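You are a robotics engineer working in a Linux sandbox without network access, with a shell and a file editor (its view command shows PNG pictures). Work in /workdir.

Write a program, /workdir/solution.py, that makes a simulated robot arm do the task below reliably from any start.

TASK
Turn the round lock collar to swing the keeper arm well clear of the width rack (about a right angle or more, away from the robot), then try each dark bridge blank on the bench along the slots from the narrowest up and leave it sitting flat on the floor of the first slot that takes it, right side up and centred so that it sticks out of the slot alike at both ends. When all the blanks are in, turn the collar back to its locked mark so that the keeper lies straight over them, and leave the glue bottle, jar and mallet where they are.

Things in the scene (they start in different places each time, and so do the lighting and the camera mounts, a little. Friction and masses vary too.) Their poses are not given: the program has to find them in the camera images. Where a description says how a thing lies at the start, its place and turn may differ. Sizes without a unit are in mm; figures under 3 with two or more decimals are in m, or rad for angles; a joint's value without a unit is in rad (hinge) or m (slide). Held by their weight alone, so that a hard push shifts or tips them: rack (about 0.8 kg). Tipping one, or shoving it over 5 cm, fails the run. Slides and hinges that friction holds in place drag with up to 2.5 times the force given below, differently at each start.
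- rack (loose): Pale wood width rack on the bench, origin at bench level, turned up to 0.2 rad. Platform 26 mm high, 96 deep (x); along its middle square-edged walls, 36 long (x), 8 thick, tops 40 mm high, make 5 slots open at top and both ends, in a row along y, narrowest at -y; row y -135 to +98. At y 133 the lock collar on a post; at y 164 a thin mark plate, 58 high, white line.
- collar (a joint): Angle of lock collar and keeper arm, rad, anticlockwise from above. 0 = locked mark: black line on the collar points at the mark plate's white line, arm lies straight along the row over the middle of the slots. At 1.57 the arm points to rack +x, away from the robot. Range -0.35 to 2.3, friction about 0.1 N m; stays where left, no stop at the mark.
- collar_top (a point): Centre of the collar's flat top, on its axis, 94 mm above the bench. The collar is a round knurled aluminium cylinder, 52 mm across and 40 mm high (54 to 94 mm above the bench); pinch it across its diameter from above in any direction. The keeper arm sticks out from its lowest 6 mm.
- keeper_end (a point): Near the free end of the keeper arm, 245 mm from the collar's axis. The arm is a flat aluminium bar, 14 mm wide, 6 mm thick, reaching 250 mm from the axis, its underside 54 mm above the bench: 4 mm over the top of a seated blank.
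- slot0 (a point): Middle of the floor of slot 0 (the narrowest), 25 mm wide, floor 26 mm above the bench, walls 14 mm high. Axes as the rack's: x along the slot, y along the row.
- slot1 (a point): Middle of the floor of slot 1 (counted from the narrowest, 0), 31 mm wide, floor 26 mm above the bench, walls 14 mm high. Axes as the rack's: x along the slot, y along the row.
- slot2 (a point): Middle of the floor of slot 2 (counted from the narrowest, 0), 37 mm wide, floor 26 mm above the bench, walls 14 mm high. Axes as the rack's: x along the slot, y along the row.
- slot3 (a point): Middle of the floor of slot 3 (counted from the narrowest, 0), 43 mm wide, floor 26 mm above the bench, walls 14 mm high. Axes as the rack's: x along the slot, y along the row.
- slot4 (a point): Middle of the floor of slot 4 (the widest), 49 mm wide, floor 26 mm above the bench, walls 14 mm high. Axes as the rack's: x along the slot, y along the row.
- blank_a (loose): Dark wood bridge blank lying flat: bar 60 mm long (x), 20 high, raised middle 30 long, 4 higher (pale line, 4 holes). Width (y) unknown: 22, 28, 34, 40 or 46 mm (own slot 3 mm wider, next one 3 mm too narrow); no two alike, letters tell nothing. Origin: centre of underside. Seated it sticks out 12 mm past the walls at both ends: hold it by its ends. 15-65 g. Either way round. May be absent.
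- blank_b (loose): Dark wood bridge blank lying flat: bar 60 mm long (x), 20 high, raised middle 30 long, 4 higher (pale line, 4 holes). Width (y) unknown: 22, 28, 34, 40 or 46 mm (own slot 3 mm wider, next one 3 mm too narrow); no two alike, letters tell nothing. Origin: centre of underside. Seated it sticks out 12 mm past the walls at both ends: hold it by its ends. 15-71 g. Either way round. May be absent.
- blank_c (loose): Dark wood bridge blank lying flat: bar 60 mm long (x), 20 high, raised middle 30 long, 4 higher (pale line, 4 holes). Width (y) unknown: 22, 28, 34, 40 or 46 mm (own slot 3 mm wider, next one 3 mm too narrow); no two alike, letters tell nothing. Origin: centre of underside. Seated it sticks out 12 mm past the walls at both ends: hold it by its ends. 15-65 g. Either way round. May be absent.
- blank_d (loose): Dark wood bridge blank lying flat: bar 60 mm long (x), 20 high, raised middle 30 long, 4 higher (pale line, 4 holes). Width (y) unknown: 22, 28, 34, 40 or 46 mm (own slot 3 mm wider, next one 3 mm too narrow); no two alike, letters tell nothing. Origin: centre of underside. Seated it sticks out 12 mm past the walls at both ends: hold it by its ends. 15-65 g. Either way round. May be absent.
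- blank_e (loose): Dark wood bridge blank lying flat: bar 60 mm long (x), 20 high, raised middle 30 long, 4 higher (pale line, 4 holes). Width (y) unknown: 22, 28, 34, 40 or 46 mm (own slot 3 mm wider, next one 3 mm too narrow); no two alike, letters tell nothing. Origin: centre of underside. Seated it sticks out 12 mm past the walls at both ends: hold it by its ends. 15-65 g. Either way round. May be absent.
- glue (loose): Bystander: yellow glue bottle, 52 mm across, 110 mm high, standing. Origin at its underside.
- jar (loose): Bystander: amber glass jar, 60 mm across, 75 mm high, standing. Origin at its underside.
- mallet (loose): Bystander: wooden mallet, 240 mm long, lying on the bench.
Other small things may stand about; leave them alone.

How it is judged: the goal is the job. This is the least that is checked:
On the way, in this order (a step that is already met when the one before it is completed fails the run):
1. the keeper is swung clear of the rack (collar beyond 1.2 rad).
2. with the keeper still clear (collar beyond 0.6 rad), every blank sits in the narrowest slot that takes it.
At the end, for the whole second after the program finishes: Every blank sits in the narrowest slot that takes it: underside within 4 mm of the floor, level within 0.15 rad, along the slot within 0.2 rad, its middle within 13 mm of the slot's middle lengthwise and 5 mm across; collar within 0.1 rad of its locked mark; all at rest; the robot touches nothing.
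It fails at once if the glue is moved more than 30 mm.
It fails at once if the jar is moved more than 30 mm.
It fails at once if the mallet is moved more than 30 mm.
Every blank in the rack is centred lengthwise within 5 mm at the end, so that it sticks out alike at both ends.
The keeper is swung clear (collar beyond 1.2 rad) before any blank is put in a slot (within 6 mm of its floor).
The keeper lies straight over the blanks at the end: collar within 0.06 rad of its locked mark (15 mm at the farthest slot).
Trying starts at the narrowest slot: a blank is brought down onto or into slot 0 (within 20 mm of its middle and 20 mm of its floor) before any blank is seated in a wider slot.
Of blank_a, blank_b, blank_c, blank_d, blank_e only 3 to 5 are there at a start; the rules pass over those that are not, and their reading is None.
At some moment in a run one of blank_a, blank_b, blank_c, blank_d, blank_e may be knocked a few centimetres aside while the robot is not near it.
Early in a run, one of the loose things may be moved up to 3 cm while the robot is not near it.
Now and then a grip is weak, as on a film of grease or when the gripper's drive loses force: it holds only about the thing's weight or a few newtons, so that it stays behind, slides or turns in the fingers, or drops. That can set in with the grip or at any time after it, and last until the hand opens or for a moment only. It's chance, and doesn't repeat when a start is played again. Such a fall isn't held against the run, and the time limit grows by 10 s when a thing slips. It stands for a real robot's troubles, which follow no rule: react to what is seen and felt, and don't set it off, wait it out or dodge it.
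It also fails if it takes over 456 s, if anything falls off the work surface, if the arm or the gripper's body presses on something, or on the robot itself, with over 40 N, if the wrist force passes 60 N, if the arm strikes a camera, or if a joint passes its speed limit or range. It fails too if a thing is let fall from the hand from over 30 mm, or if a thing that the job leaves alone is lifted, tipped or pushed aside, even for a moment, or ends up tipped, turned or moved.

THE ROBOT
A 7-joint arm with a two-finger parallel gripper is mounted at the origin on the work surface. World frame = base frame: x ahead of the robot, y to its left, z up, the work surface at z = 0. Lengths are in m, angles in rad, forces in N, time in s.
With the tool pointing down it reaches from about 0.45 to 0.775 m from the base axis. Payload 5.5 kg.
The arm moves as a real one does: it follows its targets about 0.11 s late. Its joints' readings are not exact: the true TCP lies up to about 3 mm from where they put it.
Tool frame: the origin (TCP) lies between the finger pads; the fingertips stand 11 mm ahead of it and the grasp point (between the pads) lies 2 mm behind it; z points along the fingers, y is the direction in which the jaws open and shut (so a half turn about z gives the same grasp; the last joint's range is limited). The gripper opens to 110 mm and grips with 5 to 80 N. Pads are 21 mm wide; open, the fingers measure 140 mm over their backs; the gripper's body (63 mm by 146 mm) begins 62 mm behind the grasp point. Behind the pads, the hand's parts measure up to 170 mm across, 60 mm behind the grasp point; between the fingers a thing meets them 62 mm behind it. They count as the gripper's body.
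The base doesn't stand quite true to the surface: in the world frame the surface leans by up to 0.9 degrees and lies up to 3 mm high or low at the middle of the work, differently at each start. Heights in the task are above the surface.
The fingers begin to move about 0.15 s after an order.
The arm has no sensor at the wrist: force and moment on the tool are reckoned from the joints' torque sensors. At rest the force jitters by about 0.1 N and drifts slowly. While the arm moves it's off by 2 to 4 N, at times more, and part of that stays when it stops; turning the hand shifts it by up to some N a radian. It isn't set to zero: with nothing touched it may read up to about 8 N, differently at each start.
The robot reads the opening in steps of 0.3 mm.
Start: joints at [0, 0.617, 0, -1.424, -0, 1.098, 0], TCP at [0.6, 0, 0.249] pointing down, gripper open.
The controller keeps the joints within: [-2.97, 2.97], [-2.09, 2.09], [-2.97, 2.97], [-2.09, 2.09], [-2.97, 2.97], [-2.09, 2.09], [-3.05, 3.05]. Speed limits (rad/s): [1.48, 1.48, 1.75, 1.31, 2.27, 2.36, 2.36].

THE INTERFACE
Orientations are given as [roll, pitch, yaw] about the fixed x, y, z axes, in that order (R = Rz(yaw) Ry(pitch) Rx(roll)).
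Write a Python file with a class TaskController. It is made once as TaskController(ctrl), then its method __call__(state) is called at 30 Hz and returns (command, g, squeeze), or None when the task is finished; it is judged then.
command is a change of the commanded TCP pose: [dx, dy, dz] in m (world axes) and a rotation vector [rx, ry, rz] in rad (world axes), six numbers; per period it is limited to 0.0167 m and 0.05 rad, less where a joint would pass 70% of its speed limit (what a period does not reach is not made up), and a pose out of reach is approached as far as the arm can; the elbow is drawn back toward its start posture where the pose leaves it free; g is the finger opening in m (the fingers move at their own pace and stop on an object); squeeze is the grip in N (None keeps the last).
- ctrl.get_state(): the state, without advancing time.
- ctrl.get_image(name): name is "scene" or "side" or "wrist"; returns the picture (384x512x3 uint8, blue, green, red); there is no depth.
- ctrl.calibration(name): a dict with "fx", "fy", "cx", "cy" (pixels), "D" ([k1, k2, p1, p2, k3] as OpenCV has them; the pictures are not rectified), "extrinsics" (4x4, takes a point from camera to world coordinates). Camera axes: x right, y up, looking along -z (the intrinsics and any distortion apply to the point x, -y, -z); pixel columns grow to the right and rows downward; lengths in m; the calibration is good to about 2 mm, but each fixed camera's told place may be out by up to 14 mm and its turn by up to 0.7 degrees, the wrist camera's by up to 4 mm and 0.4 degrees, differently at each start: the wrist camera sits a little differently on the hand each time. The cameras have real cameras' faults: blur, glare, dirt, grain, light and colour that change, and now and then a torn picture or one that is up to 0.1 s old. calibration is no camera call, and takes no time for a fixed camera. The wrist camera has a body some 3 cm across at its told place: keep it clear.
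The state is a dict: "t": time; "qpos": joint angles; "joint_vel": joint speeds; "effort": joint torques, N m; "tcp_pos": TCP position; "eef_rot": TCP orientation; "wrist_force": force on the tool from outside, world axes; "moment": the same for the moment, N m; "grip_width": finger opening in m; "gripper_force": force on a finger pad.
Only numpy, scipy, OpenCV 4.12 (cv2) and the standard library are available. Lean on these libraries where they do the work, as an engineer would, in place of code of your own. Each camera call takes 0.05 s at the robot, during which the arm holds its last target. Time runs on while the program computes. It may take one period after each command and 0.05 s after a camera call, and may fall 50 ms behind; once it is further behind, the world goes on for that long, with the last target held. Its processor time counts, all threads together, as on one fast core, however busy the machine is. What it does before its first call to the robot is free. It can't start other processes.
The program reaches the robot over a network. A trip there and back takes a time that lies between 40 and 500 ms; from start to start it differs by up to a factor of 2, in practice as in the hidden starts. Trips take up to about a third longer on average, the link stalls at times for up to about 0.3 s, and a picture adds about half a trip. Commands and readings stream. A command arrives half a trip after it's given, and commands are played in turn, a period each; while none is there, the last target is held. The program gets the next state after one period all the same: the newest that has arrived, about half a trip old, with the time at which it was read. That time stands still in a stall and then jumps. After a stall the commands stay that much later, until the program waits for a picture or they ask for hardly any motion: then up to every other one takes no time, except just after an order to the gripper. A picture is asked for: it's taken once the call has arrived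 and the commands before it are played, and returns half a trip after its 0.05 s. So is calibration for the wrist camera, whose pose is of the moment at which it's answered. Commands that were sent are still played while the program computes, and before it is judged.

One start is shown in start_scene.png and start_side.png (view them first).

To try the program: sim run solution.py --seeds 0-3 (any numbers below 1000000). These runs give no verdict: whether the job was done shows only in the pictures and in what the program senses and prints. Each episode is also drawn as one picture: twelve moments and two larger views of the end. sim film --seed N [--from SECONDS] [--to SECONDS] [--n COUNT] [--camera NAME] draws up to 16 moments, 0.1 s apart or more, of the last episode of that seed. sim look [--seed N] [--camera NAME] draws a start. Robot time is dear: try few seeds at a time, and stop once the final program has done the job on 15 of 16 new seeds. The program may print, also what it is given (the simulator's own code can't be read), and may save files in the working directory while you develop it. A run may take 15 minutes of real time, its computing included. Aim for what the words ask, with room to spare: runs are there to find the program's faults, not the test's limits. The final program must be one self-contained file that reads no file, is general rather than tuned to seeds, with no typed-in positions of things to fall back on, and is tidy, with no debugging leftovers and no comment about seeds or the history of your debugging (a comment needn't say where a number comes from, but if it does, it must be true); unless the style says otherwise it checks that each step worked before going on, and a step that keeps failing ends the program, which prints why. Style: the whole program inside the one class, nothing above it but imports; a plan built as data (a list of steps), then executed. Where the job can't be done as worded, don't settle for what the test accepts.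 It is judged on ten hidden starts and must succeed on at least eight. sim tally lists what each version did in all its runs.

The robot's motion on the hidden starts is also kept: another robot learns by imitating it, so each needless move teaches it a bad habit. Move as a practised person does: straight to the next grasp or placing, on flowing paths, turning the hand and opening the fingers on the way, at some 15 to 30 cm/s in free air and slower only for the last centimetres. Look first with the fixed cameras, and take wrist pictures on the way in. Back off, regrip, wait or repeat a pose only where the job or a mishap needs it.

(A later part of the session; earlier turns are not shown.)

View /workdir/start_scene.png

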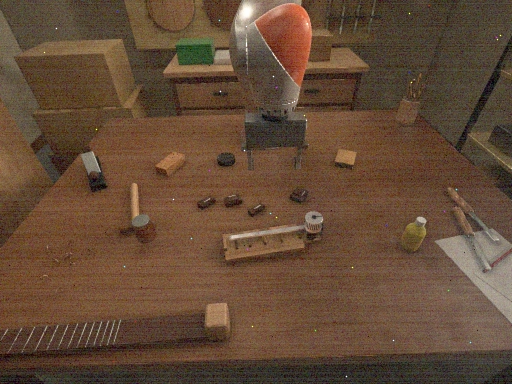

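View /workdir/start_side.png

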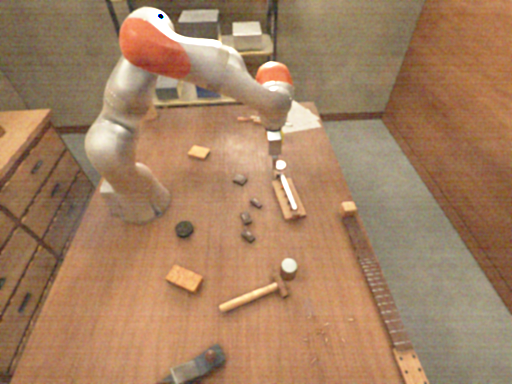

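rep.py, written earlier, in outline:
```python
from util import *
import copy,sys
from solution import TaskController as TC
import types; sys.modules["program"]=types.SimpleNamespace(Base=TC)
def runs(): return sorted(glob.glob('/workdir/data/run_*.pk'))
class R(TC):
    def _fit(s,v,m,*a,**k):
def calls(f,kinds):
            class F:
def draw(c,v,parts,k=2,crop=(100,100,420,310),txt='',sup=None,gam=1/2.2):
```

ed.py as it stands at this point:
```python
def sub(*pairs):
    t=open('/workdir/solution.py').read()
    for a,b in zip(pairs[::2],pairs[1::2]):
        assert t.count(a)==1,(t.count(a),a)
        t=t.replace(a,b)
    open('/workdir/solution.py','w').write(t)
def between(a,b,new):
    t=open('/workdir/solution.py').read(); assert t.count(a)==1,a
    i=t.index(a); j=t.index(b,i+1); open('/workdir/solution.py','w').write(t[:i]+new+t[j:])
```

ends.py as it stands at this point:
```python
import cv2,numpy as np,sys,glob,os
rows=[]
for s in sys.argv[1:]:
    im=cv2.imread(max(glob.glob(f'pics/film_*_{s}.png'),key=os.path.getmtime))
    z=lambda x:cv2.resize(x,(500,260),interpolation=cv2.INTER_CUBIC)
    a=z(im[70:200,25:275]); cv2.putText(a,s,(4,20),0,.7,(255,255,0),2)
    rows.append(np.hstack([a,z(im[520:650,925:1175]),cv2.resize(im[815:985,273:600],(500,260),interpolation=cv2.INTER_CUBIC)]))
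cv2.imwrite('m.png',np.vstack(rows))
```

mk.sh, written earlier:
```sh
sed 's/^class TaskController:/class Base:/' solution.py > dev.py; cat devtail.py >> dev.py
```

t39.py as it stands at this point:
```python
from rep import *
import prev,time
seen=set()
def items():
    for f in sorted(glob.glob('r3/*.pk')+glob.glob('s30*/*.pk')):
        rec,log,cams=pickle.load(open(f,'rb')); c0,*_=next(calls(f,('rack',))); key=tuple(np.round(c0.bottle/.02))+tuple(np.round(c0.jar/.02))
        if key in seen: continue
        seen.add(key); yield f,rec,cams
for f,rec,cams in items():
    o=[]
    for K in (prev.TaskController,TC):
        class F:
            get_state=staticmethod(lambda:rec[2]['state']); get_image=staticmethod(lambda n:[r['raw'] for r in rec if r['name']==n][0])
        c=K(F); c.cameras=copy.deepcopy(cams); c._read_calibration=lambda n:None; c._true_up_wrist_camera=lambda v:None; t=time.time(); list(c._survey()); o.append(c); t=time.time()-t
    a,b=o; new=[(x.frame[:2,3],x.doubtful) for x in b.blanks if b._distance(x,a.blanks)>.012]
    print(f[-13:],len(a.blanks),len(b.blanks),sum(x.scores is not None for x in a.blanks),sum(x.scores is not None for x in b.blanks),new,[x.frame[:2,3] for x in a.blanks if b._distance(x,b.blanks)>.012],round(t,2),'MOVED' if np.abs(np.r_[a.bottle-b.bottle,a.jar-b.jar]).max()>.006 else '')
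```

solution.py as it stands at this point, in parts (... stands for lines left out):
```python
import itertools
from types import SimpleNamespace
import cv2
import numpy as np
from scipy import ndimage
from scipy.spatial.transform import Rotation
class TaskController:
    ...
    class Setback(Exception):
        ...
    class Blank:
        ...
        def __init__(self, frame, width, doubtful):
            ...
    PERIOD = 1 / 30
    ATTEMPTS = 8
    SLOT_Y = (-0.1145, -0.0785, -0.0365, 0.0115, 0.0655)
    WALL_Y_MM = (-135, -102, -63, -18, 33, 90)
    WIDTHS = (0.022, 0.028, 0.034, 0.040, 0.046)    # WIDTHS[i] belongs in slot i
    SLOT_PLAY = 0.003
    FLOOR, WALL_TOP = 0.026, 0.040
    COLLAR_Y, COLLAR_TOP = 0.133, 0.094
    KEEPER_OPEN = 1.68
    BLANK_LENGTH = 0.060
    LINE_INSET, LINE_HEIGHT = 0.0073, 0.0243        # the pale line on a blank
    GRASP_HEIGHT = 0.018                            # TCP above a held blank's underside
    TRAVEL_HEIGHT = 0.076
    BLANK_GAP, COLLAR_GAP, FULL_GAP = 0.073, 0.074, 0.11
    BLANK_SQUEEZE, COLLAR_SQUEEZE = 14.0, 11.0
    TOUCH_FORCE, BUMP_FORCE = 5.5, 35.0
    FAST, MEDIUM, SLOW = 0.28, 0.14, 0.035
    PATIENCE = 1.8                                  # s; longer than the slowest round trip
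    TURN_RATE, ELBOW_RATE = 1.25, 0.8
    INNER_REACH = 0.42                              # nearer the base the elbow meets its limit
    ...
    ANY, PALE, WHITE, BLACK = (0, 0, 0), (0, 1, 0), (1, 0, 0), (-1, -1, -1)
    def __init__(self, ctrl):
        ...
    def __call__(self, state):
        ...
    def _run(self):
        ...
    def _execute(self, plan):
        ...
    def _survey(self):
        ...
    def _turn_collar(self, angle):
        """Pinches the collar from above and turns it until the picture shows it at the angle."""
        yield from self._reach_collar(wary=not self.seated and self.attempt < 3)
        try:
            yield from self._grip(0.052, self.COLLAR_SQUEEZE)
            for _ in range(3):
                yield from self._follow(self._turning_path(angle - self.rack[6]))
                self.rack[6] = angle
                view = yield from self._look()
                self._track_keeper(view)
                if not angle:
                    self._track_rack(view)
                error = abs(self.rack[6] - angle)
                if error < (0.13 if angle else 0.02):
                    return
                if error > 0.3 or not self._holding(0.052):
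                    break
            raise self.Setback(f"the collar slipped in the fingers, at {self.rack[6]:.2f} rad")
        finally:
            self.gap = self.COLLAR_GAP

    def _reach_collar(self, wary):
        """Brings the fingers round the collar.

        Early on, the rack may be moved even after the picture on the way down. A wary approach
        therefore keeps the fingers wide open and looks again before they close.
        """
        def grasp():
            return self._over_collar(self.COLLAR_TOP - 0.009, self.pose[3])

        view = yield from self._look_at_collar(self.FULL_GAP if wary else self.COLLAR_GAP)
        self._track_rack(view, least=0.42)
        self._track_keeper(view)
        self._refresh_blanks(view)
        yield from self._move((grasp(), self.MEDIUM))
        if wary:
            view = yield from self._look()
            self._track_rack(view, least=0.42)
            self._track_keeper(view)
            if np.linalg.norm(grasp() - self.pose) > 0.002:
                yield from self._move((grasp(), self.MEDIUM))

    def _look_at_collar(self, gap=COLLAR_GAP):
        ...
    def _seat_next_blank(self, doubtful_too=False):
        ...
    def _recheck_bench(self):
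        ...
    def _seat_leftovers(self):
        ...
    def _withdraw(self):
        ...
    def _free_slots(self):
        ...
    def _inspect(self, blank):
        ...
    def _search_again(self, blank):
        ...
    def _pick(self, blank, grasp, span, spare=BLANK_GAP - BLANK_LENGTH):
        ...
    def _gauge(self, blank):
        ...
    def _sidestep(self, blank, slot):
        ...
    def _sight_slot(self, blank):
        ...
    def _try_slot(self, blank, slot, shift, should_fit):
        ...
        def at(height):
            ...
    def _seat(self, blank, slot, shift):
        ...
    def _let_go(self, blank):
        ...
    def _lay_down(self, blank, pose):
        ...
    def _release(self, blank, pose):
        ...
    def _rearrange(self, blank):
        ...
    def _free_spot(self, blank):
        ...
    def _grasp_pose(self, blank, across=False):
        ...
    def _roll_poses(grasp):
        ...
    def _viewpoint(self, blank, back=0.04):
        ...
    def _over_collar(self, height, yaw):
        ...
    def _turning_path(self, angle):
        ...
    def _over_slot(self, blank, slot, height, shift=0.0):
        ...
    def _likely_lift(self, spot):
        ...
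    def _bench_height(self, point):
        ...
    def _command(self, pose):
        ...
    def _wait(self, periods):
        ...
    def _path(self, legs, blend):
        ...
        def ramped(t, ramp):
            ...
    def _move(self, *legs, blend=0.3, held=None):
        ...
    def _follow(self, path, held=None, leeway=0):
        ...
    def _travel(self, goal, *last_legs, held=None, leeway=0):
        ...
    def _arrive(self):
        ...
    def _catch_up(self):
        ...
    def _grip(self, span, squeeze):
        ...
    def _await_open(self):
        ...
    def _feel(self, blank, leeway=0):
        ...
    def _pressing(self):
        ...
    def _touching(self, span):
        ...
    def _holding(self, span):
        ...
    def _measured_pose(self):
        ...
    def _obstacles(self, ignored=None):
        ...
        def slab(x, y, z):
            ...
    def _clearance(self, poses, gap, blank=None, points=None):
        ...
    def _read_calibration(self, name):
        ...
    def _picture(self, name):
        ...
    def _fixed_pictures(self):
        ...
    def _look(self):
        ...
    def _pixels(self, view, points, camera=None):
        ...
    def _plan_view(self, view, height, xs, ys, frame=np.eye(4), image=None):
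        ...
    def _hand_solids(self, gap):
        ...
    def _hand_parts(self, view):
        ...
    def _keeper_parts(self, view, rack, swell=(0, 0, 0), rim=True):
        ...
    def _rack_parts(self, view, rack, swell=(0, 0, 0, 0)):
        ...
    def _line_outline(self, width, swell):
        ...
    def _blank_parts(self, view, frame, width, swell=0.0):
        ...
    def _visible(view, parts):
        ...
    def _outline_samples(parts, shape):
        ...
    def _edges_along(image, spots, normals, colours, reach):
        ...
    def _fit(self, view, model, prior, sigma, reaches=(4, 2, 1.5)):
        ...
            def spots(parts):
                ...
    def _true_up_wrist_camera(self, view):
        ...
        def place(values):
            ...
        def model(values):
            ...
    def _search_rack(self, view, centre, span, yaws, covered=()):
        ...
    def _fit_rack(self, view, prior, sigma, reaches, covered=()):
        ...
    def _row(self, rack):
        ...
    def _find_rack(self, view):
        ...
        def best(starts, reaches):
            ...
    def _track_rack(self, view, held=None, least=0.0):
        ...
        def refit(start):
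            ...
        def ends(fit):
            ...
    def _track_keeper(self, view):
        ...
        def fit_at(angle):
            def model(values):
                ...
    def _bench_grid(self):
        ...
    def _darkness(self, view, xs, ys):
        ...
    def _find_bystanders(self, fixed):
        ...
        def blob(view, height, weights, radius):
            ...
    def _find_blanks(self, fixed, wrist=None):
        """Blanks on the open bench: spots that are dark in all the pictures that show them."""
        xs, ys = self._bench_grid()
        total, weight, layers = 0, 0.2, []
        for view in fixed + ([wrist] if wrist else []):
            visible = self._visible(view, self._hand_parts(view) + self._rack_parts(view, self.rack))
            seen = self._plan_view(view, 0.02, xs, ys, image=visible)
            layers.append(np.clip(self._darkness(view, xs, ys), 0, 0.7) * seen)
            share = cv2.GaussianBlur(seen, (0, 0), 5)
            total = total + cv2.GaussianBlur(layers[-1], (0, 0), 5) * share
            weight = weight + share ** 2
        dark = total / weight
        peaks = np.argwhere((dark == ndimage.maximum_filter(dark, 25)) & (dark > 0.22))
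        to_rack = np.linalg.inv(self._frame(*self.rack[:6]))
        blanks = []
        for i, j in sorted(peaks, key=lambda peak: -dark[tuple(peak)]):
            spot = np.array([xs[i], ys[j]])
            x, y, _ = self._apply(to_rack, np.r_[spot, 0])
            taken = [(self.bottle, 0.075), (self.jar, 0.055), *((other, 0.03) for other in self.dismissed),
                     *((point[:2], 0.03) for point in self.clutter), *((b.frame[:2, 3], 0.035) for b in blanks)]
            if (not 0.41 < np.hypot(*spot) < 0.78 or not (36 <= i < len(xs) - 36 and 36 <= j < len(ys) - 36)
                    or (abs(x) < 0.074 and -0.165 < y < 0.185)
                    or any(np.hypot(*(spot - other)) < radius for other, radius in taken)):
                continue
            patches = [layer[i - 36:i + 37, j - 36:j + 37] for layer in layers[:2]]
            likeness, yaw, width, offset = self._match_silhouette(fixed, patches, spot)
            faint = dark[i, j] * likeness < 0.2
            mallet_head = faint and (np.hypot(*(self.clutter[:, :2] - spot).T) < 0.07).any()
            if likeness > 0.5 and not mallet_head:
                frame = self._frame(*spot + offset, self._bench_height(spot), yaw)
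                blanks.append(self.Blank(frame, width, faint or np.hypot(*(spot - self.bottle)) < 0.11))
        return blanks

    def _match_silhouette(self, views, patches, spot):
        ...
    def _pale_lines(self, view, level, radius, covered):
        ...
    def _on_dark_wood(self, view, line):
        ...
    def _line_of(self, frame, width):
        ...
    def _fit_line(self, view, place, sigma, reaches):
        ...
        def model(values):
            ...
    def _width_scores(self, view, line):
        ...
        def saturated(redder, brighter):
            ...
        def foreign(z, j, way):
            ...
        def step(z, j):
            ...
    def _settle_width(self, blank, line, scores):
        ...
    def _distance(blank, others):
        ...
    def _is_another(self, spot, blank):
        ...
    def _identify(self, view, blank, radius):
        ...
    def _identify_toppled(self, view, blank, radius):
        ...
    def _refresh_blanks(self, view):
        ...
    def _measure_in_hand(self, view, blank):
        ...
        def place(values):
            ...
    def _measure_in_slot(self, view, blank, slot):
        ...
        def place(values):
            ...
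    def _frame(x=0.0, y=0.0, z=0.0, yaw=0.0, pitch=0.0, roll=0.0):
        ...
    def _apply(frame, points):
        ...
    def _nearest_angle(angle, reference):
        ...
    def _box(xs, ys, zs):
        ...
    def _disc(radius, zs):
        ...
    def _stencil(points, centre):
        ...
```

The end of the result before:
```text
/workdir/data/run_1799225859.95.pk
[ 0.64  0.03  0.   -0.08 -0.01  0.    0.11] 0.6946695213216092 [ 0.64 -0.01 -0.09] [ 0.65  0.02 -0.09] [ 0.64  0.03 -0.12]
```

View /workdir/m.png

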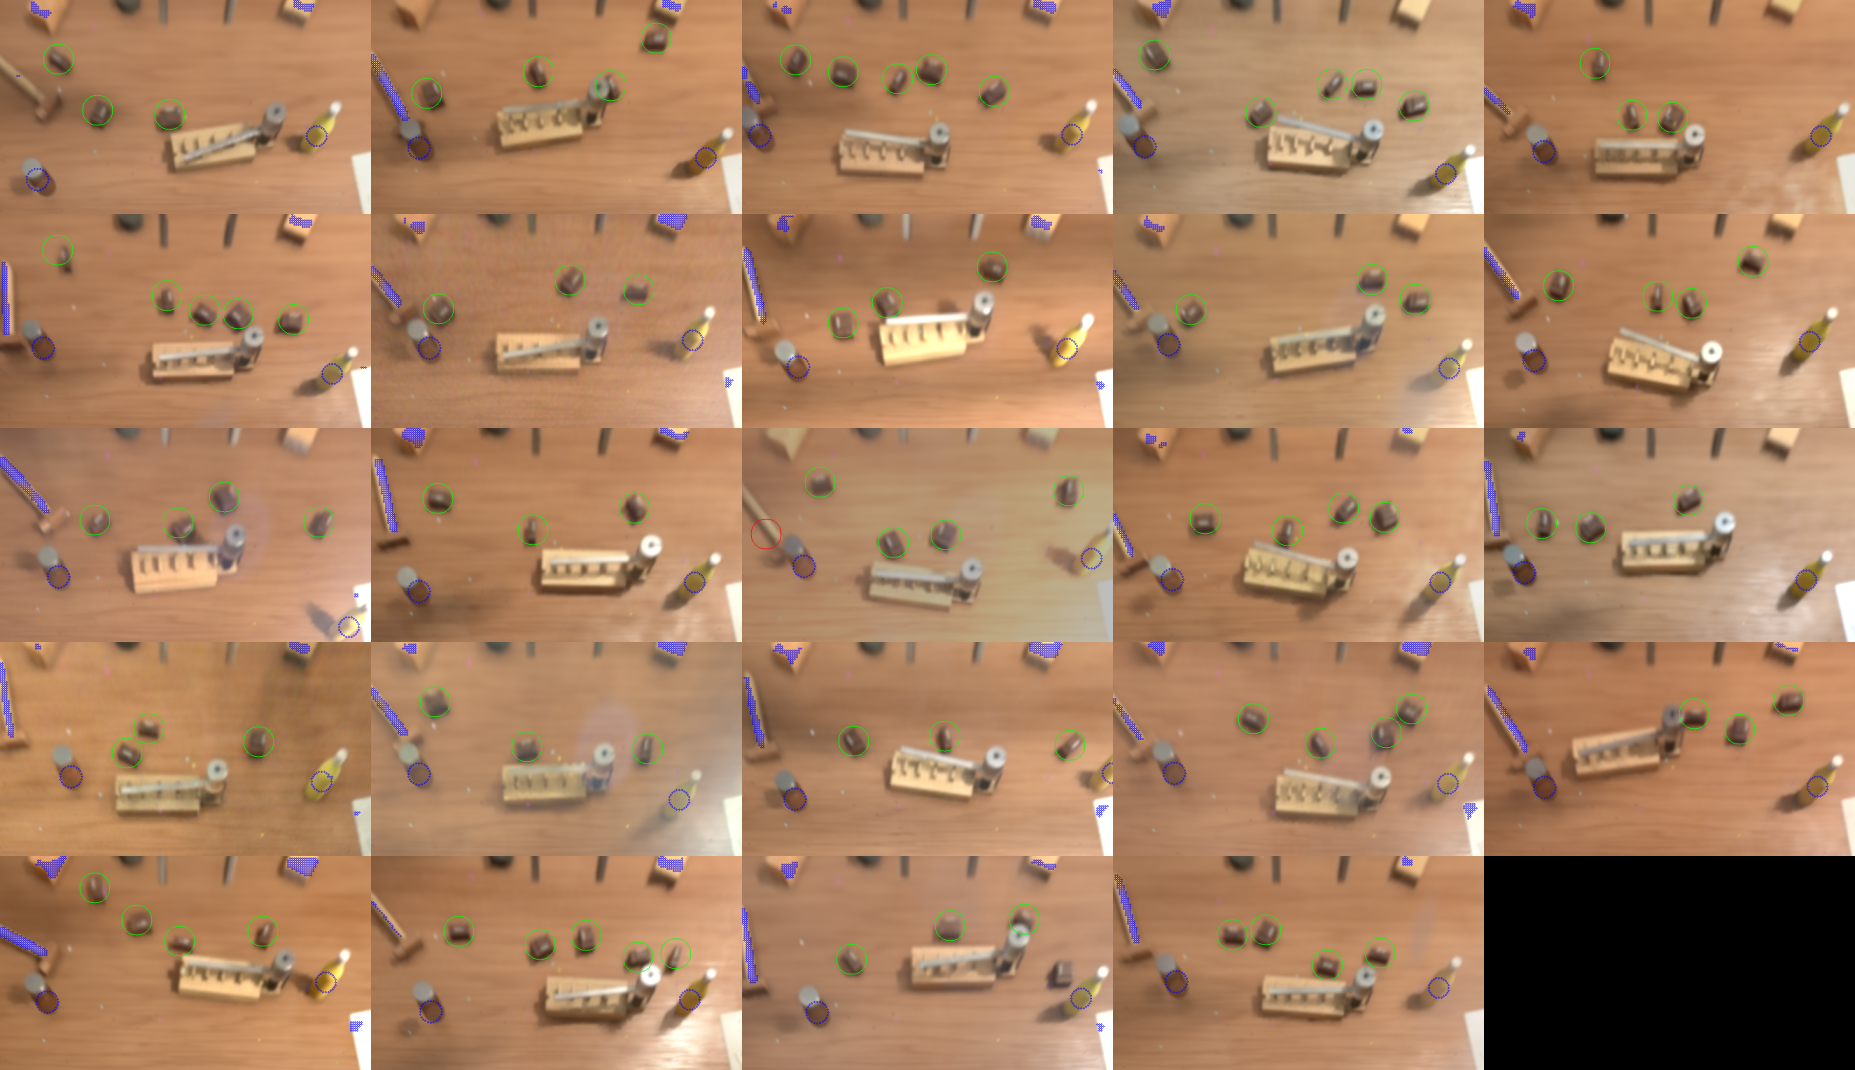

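```bash
cd /workdir && cat > t44.py <<'E'
from rep import *
src=open('solution.py').read().replace("            x, y, _ = self._apply(to_rack","            if np.hypot(*(spot-self.bottle))<.13: print('   ',TAG[0],np.round(spot*1e3),'dark',round(dark[i,j],2),'d',round(np.hypot(*(spot-self.bottle)),3),'like',round(self._match_silhouette(fixed,[l[i-36:i+37,j-36:j+37] for l in layers[:2]],spot)[0],2) if 36<=i<len(xs)-36 and 36<=j<len(ys)-36 else None,'clutter',round(np.hypot(*(self.clutter[:,:2]-spot).T).min(),3) if len(self.clutter) else 9)\n            x, y, _ = self._apply(to_rack")
TAG=[0]; ns={'TAG':TAG}; exec(src,ns); T2=ns['TaskController']
exec(open('t39.py').read().split('for f,rec,cams in items')[0])
L=[(k,*pickle.load(open(f,'rb'))[::2]) for k,f in enumerate(runs())]+list(items())
for f,rec,cams in L:
    TAG[0]=f
    class F:
        get_state=staticmethod(lambda:rec[2]['state']); get_image=staticmethod(lambda n:[r['raw'] for r in rec if r['name']==n][0])
    c=T2(F); c.cameras=copy.deepcopy(cams); c._read_calibration=lambda n:None; c._true_up_wrist_camera=lambda v:None; list(c._survey())
E
python3 t44.py
```

```text
    0 [650. 326.] dark 0.4 d 0.053 like 0.41 clutter 0.38
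    1 [726. 370.] dark 0.54 d 0.067 like 0.43 clutter 0.457
    2 [648. 354.] dark 0.39 d 0.063 like 0.4 clutter 0.157
    3 [772. 374.] dark 0.52 d 0.058 like 0.42 clutter 0.856
    3 [730. 434.] dark 0.34 d 0.015 like 0.41 clutter 0.905
    4 [674. 380.] dark 0.5 d 0.069 like 0.43 clutter 0.845
    4 [584. 464.] dark 0.28 d 0.054 like None clutter 0.902
    5 [734. 364.] dark 0.51 d 0.066 like 0.42 clutter 0.149
    6 [622. 320.] dark 0.45 d 0.071 like 0.47 clutter 0.185
    7 [616. 338.] dark 0.4 d 0.061 like 0.42 clutter 0.179
    8 [716. 334.] dark 0.25 d 0.103 like 0.36 clutter 0.818
    9 [658. 354.] dark 0.55 d 0.071 like 0.46 clutter 0.808
    9 [594. 414.] dark 0.31 d 0.017 like 0.4 clutter 0.856
    10 [784. 382.] dark 0.3 d 0.087 like None clutter 0.12
    11 [730. 346.] dark 0.51 d 0.069 like 0.41 clutter 0.46
    11 [642. 426.] dark 0.28 d 0.05 like 0.41 clutter 0.377
    12 [594. 356.] dark 0.24 d 0.113 like 0.28 clutter 9
    12 [628. 406.] dark 0.23 d 0.064 like 0.41 clutter 9
    13 [732. 370.] dark 0.37 d 0.062 like 0.36 clutter 0.482
    13 [762. 322.] dark 0.33 d 0.116 like 0.38 clutter 0.51
    13 [676. 420.] dark 0.29 d 0.016 like 0.42 clutter 0.435
    14 [722. 350.] dark 0.55 d 0.062 like 0.41 clutter 0.856
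    14 [638. 424.] dark 0.33 d 0.05 like 0.42 clutter 0.917
    17 [634. 456.] dark 0.38 d 0.075 like 0.41 clutter 0.081
    18 [686. 372.] dark 0.27 d 0.068 like 0.42 clutter 0.102
    19 [696. 354.] dark 0.52 d 0.081 like 0.44 clutter 0.432
    19 [610. 444.] dark 0.3 d 0.047 like 0.44 clutter 0.355
    20 [610. 348.] dark 0.47 d 0.053 like 0.41 clutter 0.162
    21 [688. 348.] dark 0.48 d 0.05 like 0.36 clutter 0.406
    21 [646. 392.] dark 0.41 d 0.013 like 0.42 clutter 0.366
    22 [586. 358.] dark 0.57 d 0.1 like 0.4 clutter 0.184
    22 [690. 380.] dark 0.45 d 0.073 like 0.45 clutter 0.108
    23 [650. 338.] dark 0.4 d 0.071 like 0.43 clutter 0.386
    r3/run_1799222938.25.pk [738. 378.] dark 0.32 d 0.066 like 0.42 clutter 0.823
    r3/run_1799222959.97.pk [664. 390.] dark 0.31 d 0.044 like 0.45 clutter 0.378
    r3/run_1799222976.15.pk [724. 320.] dark 0.32 d 0.049 like 0.47 clutter 0.098
    r3/run_1799223216.26.pk [698. 292.] dark 0.44 d 0.071 like 0.57 clutter 9
    r3/run_1799223217.75.pk [692. 328.] dark 0.34 d 0.049 like 0.4 clutter 0.788
    r3/run_1799223231.95.pk [580. 368.] dark 0.39 d 0.068 like 0.68 clutter 0.828
    r3/run_1799223270.48.pk [624. 332.] dark 0.4 d 0.061 like 0.39 clutter 0.366
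    r3/run_1799223561.15.pk [660. 418.] dark 0.38 d 0.069 like 0.42 clutter 0.817
    r3/run_1799223561.15.pk [560. 504.] dark 0.31 d 0.064 like None clutter 0.887
    r3/run_1799223565.61.pk [522. 336.] dark 0.39 d 0.112 like 0.9 clutter 0.062
    r3/run_1799223565.61.pk [602. 360.] dark 0.35 d 0.056 like 0.42 clutter 0.039
    r3/run_1799223566.24.pk [628. 332.] dark 0.43 d 0.044 like 0.45 clutter 0.038
    r3/run_1799223866.58.pk [648. 330.] dark 0.4 d 0.052 like 0.42 clutter 0.152
    r3/run_1799223891.23.pk [632. 330.] dark 0.5 d 0.054 like 0.4 clutter 0.362
    r3/run_1799223990.64.pk [620. 362.] dark 0.29 d 0.062 like 0.39 clutter 0.155
    r3/run_1799224032.91.pk [716. 396.] dark 0.34 d 0.052 like 0.42 clutter 0.064
    r3/run_1799224044.38.pk [588. 366.] dark 0.52 d 0.083 like 0.44 clutter 0.312
    r3/run_1799224047.26.pk [742. 386.] dark 0.37 d 0.067 like 0.42 clutter 0.473
    r3/run_1799224138.10.pk [690. 376.] dark 0.34 d 0.081 like 0.41 clutter 0.834
    r3/run_1799224138.10.pk [608. 474.] dark 0.23 d 0.05 like None clutter 0.915
    r3/run_1799224152.03.pk [622. 316.] dark 0.44 d 0.059 like 0.57 clutter 0.193
    r3/run_1799224163.30.pk [680. 400.] dark 0.44 d 0.063 like 0.42 clutter 0.826
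    r3/run_1799224163.30.pk [590. 466.] dark 0.3 d 0.05 like None clutter 0.879
    r3/run_1799224174.92.pk [736. 386.] dark 0.55 d 0.064 like 0.42 clutter 0.852
    r3/run_1799224524.00.pk [678. 330.] dark 0.5 d 0.074 like 0.41 clutter 0.156
    r3/run_1799224524.00.pk [622. 388.] dark 0.33 d 0.007 like 0.41 clutter 0.125
    r3/run_1799224663.58.pk [622. 344.] dark 0.5 d 0.056 like 0.41 clutter 0.15
    r3/run_1799225018.57.pk [652. 278.] dark 0.32 d 0.059 like 0.56 clutter 0.743
    r3/run_1799225031.22.pk [706. 368.] dark 0.49 d 0.069 like 0.4 clutter 0.443
    r3/run_1799225031.22.pk [652. 424.] dark 0.36 d 0.01 like 0.43 clutter 0.398
    s300/run_1799225310.31.pk [750. 342.] dark 0.47 d 0.061 like 0.39 clutter 0.144
    s300/run_1799225310.31.pk [710. 388.] dark 0.37 d 0.006 like 0.4 clutter 0.087
    s302/run_1799225221.18.pk [690. 346.] dark 0.56 d 0.071 like 0.4 clutter 0.134
```

```bash
cd /workdir && cp solution.py prev.py && cat > e.py <<'E'
from ed import *
between("        total, weight, layers = 0, 0.2, []","        peaks = np.argwhere((dark == ndimage.maximum_filter(dark, 25)) & (dark > 0.22))",'''        views, layers, shares = fixed + ([wrist] if wrist else []), [], []
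        for view in views:
            visible = self._visible(view, self._hand_parts(view) + self._rack_parts(view, self.rack))
            seen = self._plan_view(view, 0.02, xs, ys, image=visible)
            layers.append(np.clip(self._darkness(view, xs, ys), 0, 0.7) * seen)
            shares.append(cv2.GaussianBlur(seen, (0, 0), 5))
        dark = sum(cv2.GaussianBlur(layer, (0, 0), 5) * share for layer, share in zip(layers, shares))
        dark /= 0.2 + sum(share ** 2 for share in shares)
''')
sub("""            patches = [layer[i - 36:i + 37, j - 36:j + 37] for layer in layers[:2]]
            likeness, yaw, width, offset = self._match_silhouette(fixed, patches, spot)
""","""            showing = [k for k, share in enumerate(shares) if share[i, j] > 0.6][:2] or [0, 1]
            patches = [layers[k][i - 36:i + 37, j - 36:j + 37] for k in showing]
            likeness, yaw, width, offset = self._match_silhouette([views[k] for k in showing], patches, spot)
""",
"""                self._track_keeper(view)
                if not angle:
                    self._track_rack(view)
""","""                self._track_keeper(view)
                if angle:
                    self._refresh_blanks(view)
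                else:
                    self._track_rack(view)
""")
E
python3 e.py; cat > t45.py <<'E'
s=open('t39.py').read().replace("for f,rec,cams in items():","for f,rec,cams in [('new%d'%k,*pickle.load(open(f,'rb'))[::2]) for k,f in enumerate(runs())]+list(items()):").replace("x.doubtful) for","x.doubtful,round(np.hypot(*(x.frame[:2,3]-b.bottle)),3)) for")
exec(s)
E
python3 t45.py | awk '$2!=$3 || /MOVED/ || /array/'
```

```text
new12 5 6 2 2 [(array([0.59, 0.35]), np.True_, np.float64(0.119))] [] 0.82 
new22 3 4 3 3 [(array([0.57, 0.36]), np.True_, np.float64(0.105))] [] 0.76 
9224044.38.pk 5 6 2 2 [(array([0.59, 0.39]), np.True_, np.float64(0.063))] [] 0.82
```

```bash
cd /workdir && awk 'length>110{print NR": "$0}' solution.py; mkdir -p sv; mv data/run_* sv/; sh mk.sh; cat dev.py mistail.py > mis.py; sim run solution.py --seeds 300,302,418,423 | grep -v drawn; python3 ends.py 300 302 418 423; sim run mis.py --seeds 13 | grep -v "rack d"
```

View /workdir/m.png

```text
1088:                      *((point[:2], 0.03) for point in self.clutter), *((b.frame[:2, 3], 0.035) for b in blanks)]
seed 300: ran (70.73 s, 1.52 s of it while the program computed)
  peaks (forces smoothed over 0.04 s; joint_speed as a share of its limit): {'wrist_N': 7.44, 'joint_speed': 0.56}
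  printed:
    24.1 s, seat blank 2: the grip has gone weak
    46.0 s, seat blank 4: the grip has gone weak
    done: slots [0, 1, 2, 3, 4] filled, collar at -0.003 rad
seed 302: ran (55.92 s, 1.36 s of it while the program computed)
  peaks (forces smoothed over 0.04 s; joint_speed as a share of its limit): {'wrist_N': 17.4, 'joint_speed': 0.56}
  printed:
    done: slots [0, 1, 2, 3, 4] filled, collar at 0.007 rad
seed 418: ran (76.73 s, 2.66 s of it while the program computed)
  peaks (forces smoothed over 0.04 s; joint_speed as a share of its limit): {'wrist_N': 24.6, 'joint_speed': 0.59}
  printed:
    31.4 s, seat blank 3: the grip has gone weak
    35.5 s, seat blank 3: the grip has gone weak
    53.3 s, seat blank 4: the blank looks narrow enough but catches on slot 3
    done: slots [0, 1, 2, 4] filled, collar at -0.007 rad
seed 423: ran (77.18 s, 1.52 s of it while the program computed)
  peaks (forces smoothed over 0.04 s; joint_speed as a share of its limit): {'wrist_N': 21.68, 'joint_speed': 0.55}
  printed:
    30.2 s, seat blank 2: the blank looks narrow enough but catches on slot 2
    33.6 s, seat blank 2: the grip has gone weak
    done: slots [0, 1, 3, 4] filled, collar at -0.016 rad
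4 run
seed 13: ran (152.37 s, 1.5 s of it while the program computed)
  peaks (forces smoothed over 0.04 s; joint_speed as a share of its limit): {'wrist_N': 25.59, 'joint_speed': 0.55}
  printed:
      4.5   keeper -0.143 [-0.1 -0.5]
      5.9   keeper -0.139 [-0.  -0.6]
      9.3   keeper 1.682 [ 0.4 -0.5]
     13.3 identify True [ 0.4079 -0.2859  0.0015] 0.022 -> 0.022 0.0 (2.24, 0.78)
     14.6 FORCE tilt
    18.4 s, seat blank 1: forced
     19.9 identify False [ 0.6817 -0.1535  0.0324] 0.022 -> 0.022 0.033 (2.24, 0.78)
     21.1 identify False [ 0.6817 -0.1535  0.0324] 0.022 -> 0.022 0.033 (2.24, 0.78)
     21.1 toppled True [ 0.682  -0.1636  0.0324] 0.033
     21.1 rearrange False 0.033 [0.0137]
     26.9 identify True [ 0.5116 -0.2787  0.0009] 0.022 -> 0.022 0.0 (2.55, 1.05)
     30.2   in hand True 0.022 [  0.   -0.1 -18.1] [ -0.2  -0.1 -19.2] (3.76, 1.46)
     31.6   try 0 0.0 True True [0.7]
     32.9   in slot 0 [-0.3  0. ] fz 1.6
     35.9 identify True [ 0.4591  0.1662 -0.0001] 0.034 -> 0.034 0.0 (1.89, 0.65)
     37.2 FORCE topple
     40.6 identify True [ 0.4595  0.1658 -0.0002] 0.034 -> 0.034 0.0 (1.72, 0.44)
     40.6 rearrange False 0.0 [0.127]
    53.0 s, seat blank 2: forced
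     56.0 identify False [ 0.4522  0.1855 -0.0002] 0.034 -> 0.034 0.0 (1.72, 0.44)
     57.3 identify False [ 0.4522  0.1855 -0.0002] 0.034 -> 0.034 0.0 (1.72, 0.44)
     57.3 toppled True [ 0.4582  0.1775 -0.0002] 0.0
     57.3 rearrange False 0.0 [0.129]
     73.3 identify False [ 0.4496  0.1967 -0.0002] 0.034 -> 0.034 0.0 (1.72, 0.44)
     74.8 identify False [ 0.4496  0.1967 -0.0002] 0.034 -> 0.034 0.0 (1.72, 0.44)
     74.8 toppled True [ 0.4556  0.1847 -0.0002] 0.0
     74.8 rearrange False 0.0 [0.1336]
     90.6 identify False [ 0.4471  0.2039 -0.0002] 0.034 -> 0.034 0.0 (1.72, 0.44)
     92.1 identify False [ 0.4471  0.2039 -0.0002] 0.034 -> 0.034 0.0 (1.72, 0.44)
     92.1 toppled True [ 0.4551  0.1959 -0.0003] 0.0
     92.1 rearrange False 0.0 [0.137]
    108.6 identify True [ 0.453   0.2003 -0.0003] 0.034 -> 0.034 0.0 (1.71, 0.7)
    113.2   in hand True 0.034 [  0.  -0. -18.] [ -0.2  -0.1 -16.8] (2.85, 0.87)
    114.1   try 1 0.0 False False [7.7]
    115.6   try 2 0.0 True True [0.7]
    117.1   in slot 2 [-0.3  0.8] fz 1.4
    119.3 identify True [ 0.4902 -0.1349  0.0007] 0.046 -> 0.046 0.0 (1.77, 0.58)
    120.5 FORCE drop
    123.3 s, seat blank 3: forced
    124.6 identify True [ 0.6794 -0.0302  0.0319] 0.046 -> 0.046 0.033 (1.23, 0.21)
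    124.6 rearrange True 0.033 [0.0003]
    133.1 identify True [ 0.5794 -0.0266 -0.0003] 0.046 -> 0.046 0.0 (1.88, 0.66)
    136.4   in hand True 0.046 [  0.   -0.  -18.1] [ -0.2   0.  -17.9] (2.7, 0.77)
    137.2   try 1 0.0 False False [23.6]
    139.4   try 3 0.0 False False [24.3]
    141.1   try 4 0.0 True True [0.6]
    142.4   in slot 4 [-0.1 -0.7] fz 1.7
    145.2   keeper 1.687 [-0.1 -0.3]
    148.9   keeper 0.005 [-0.8 -0.6]
    done: slots [0, 2, 4] filled, collar at -0.004 rad
    saved data/run_1799226249.05.pk
seed 13 drawn, picture: /workdir/pics/film_113_13.png
1 run
```

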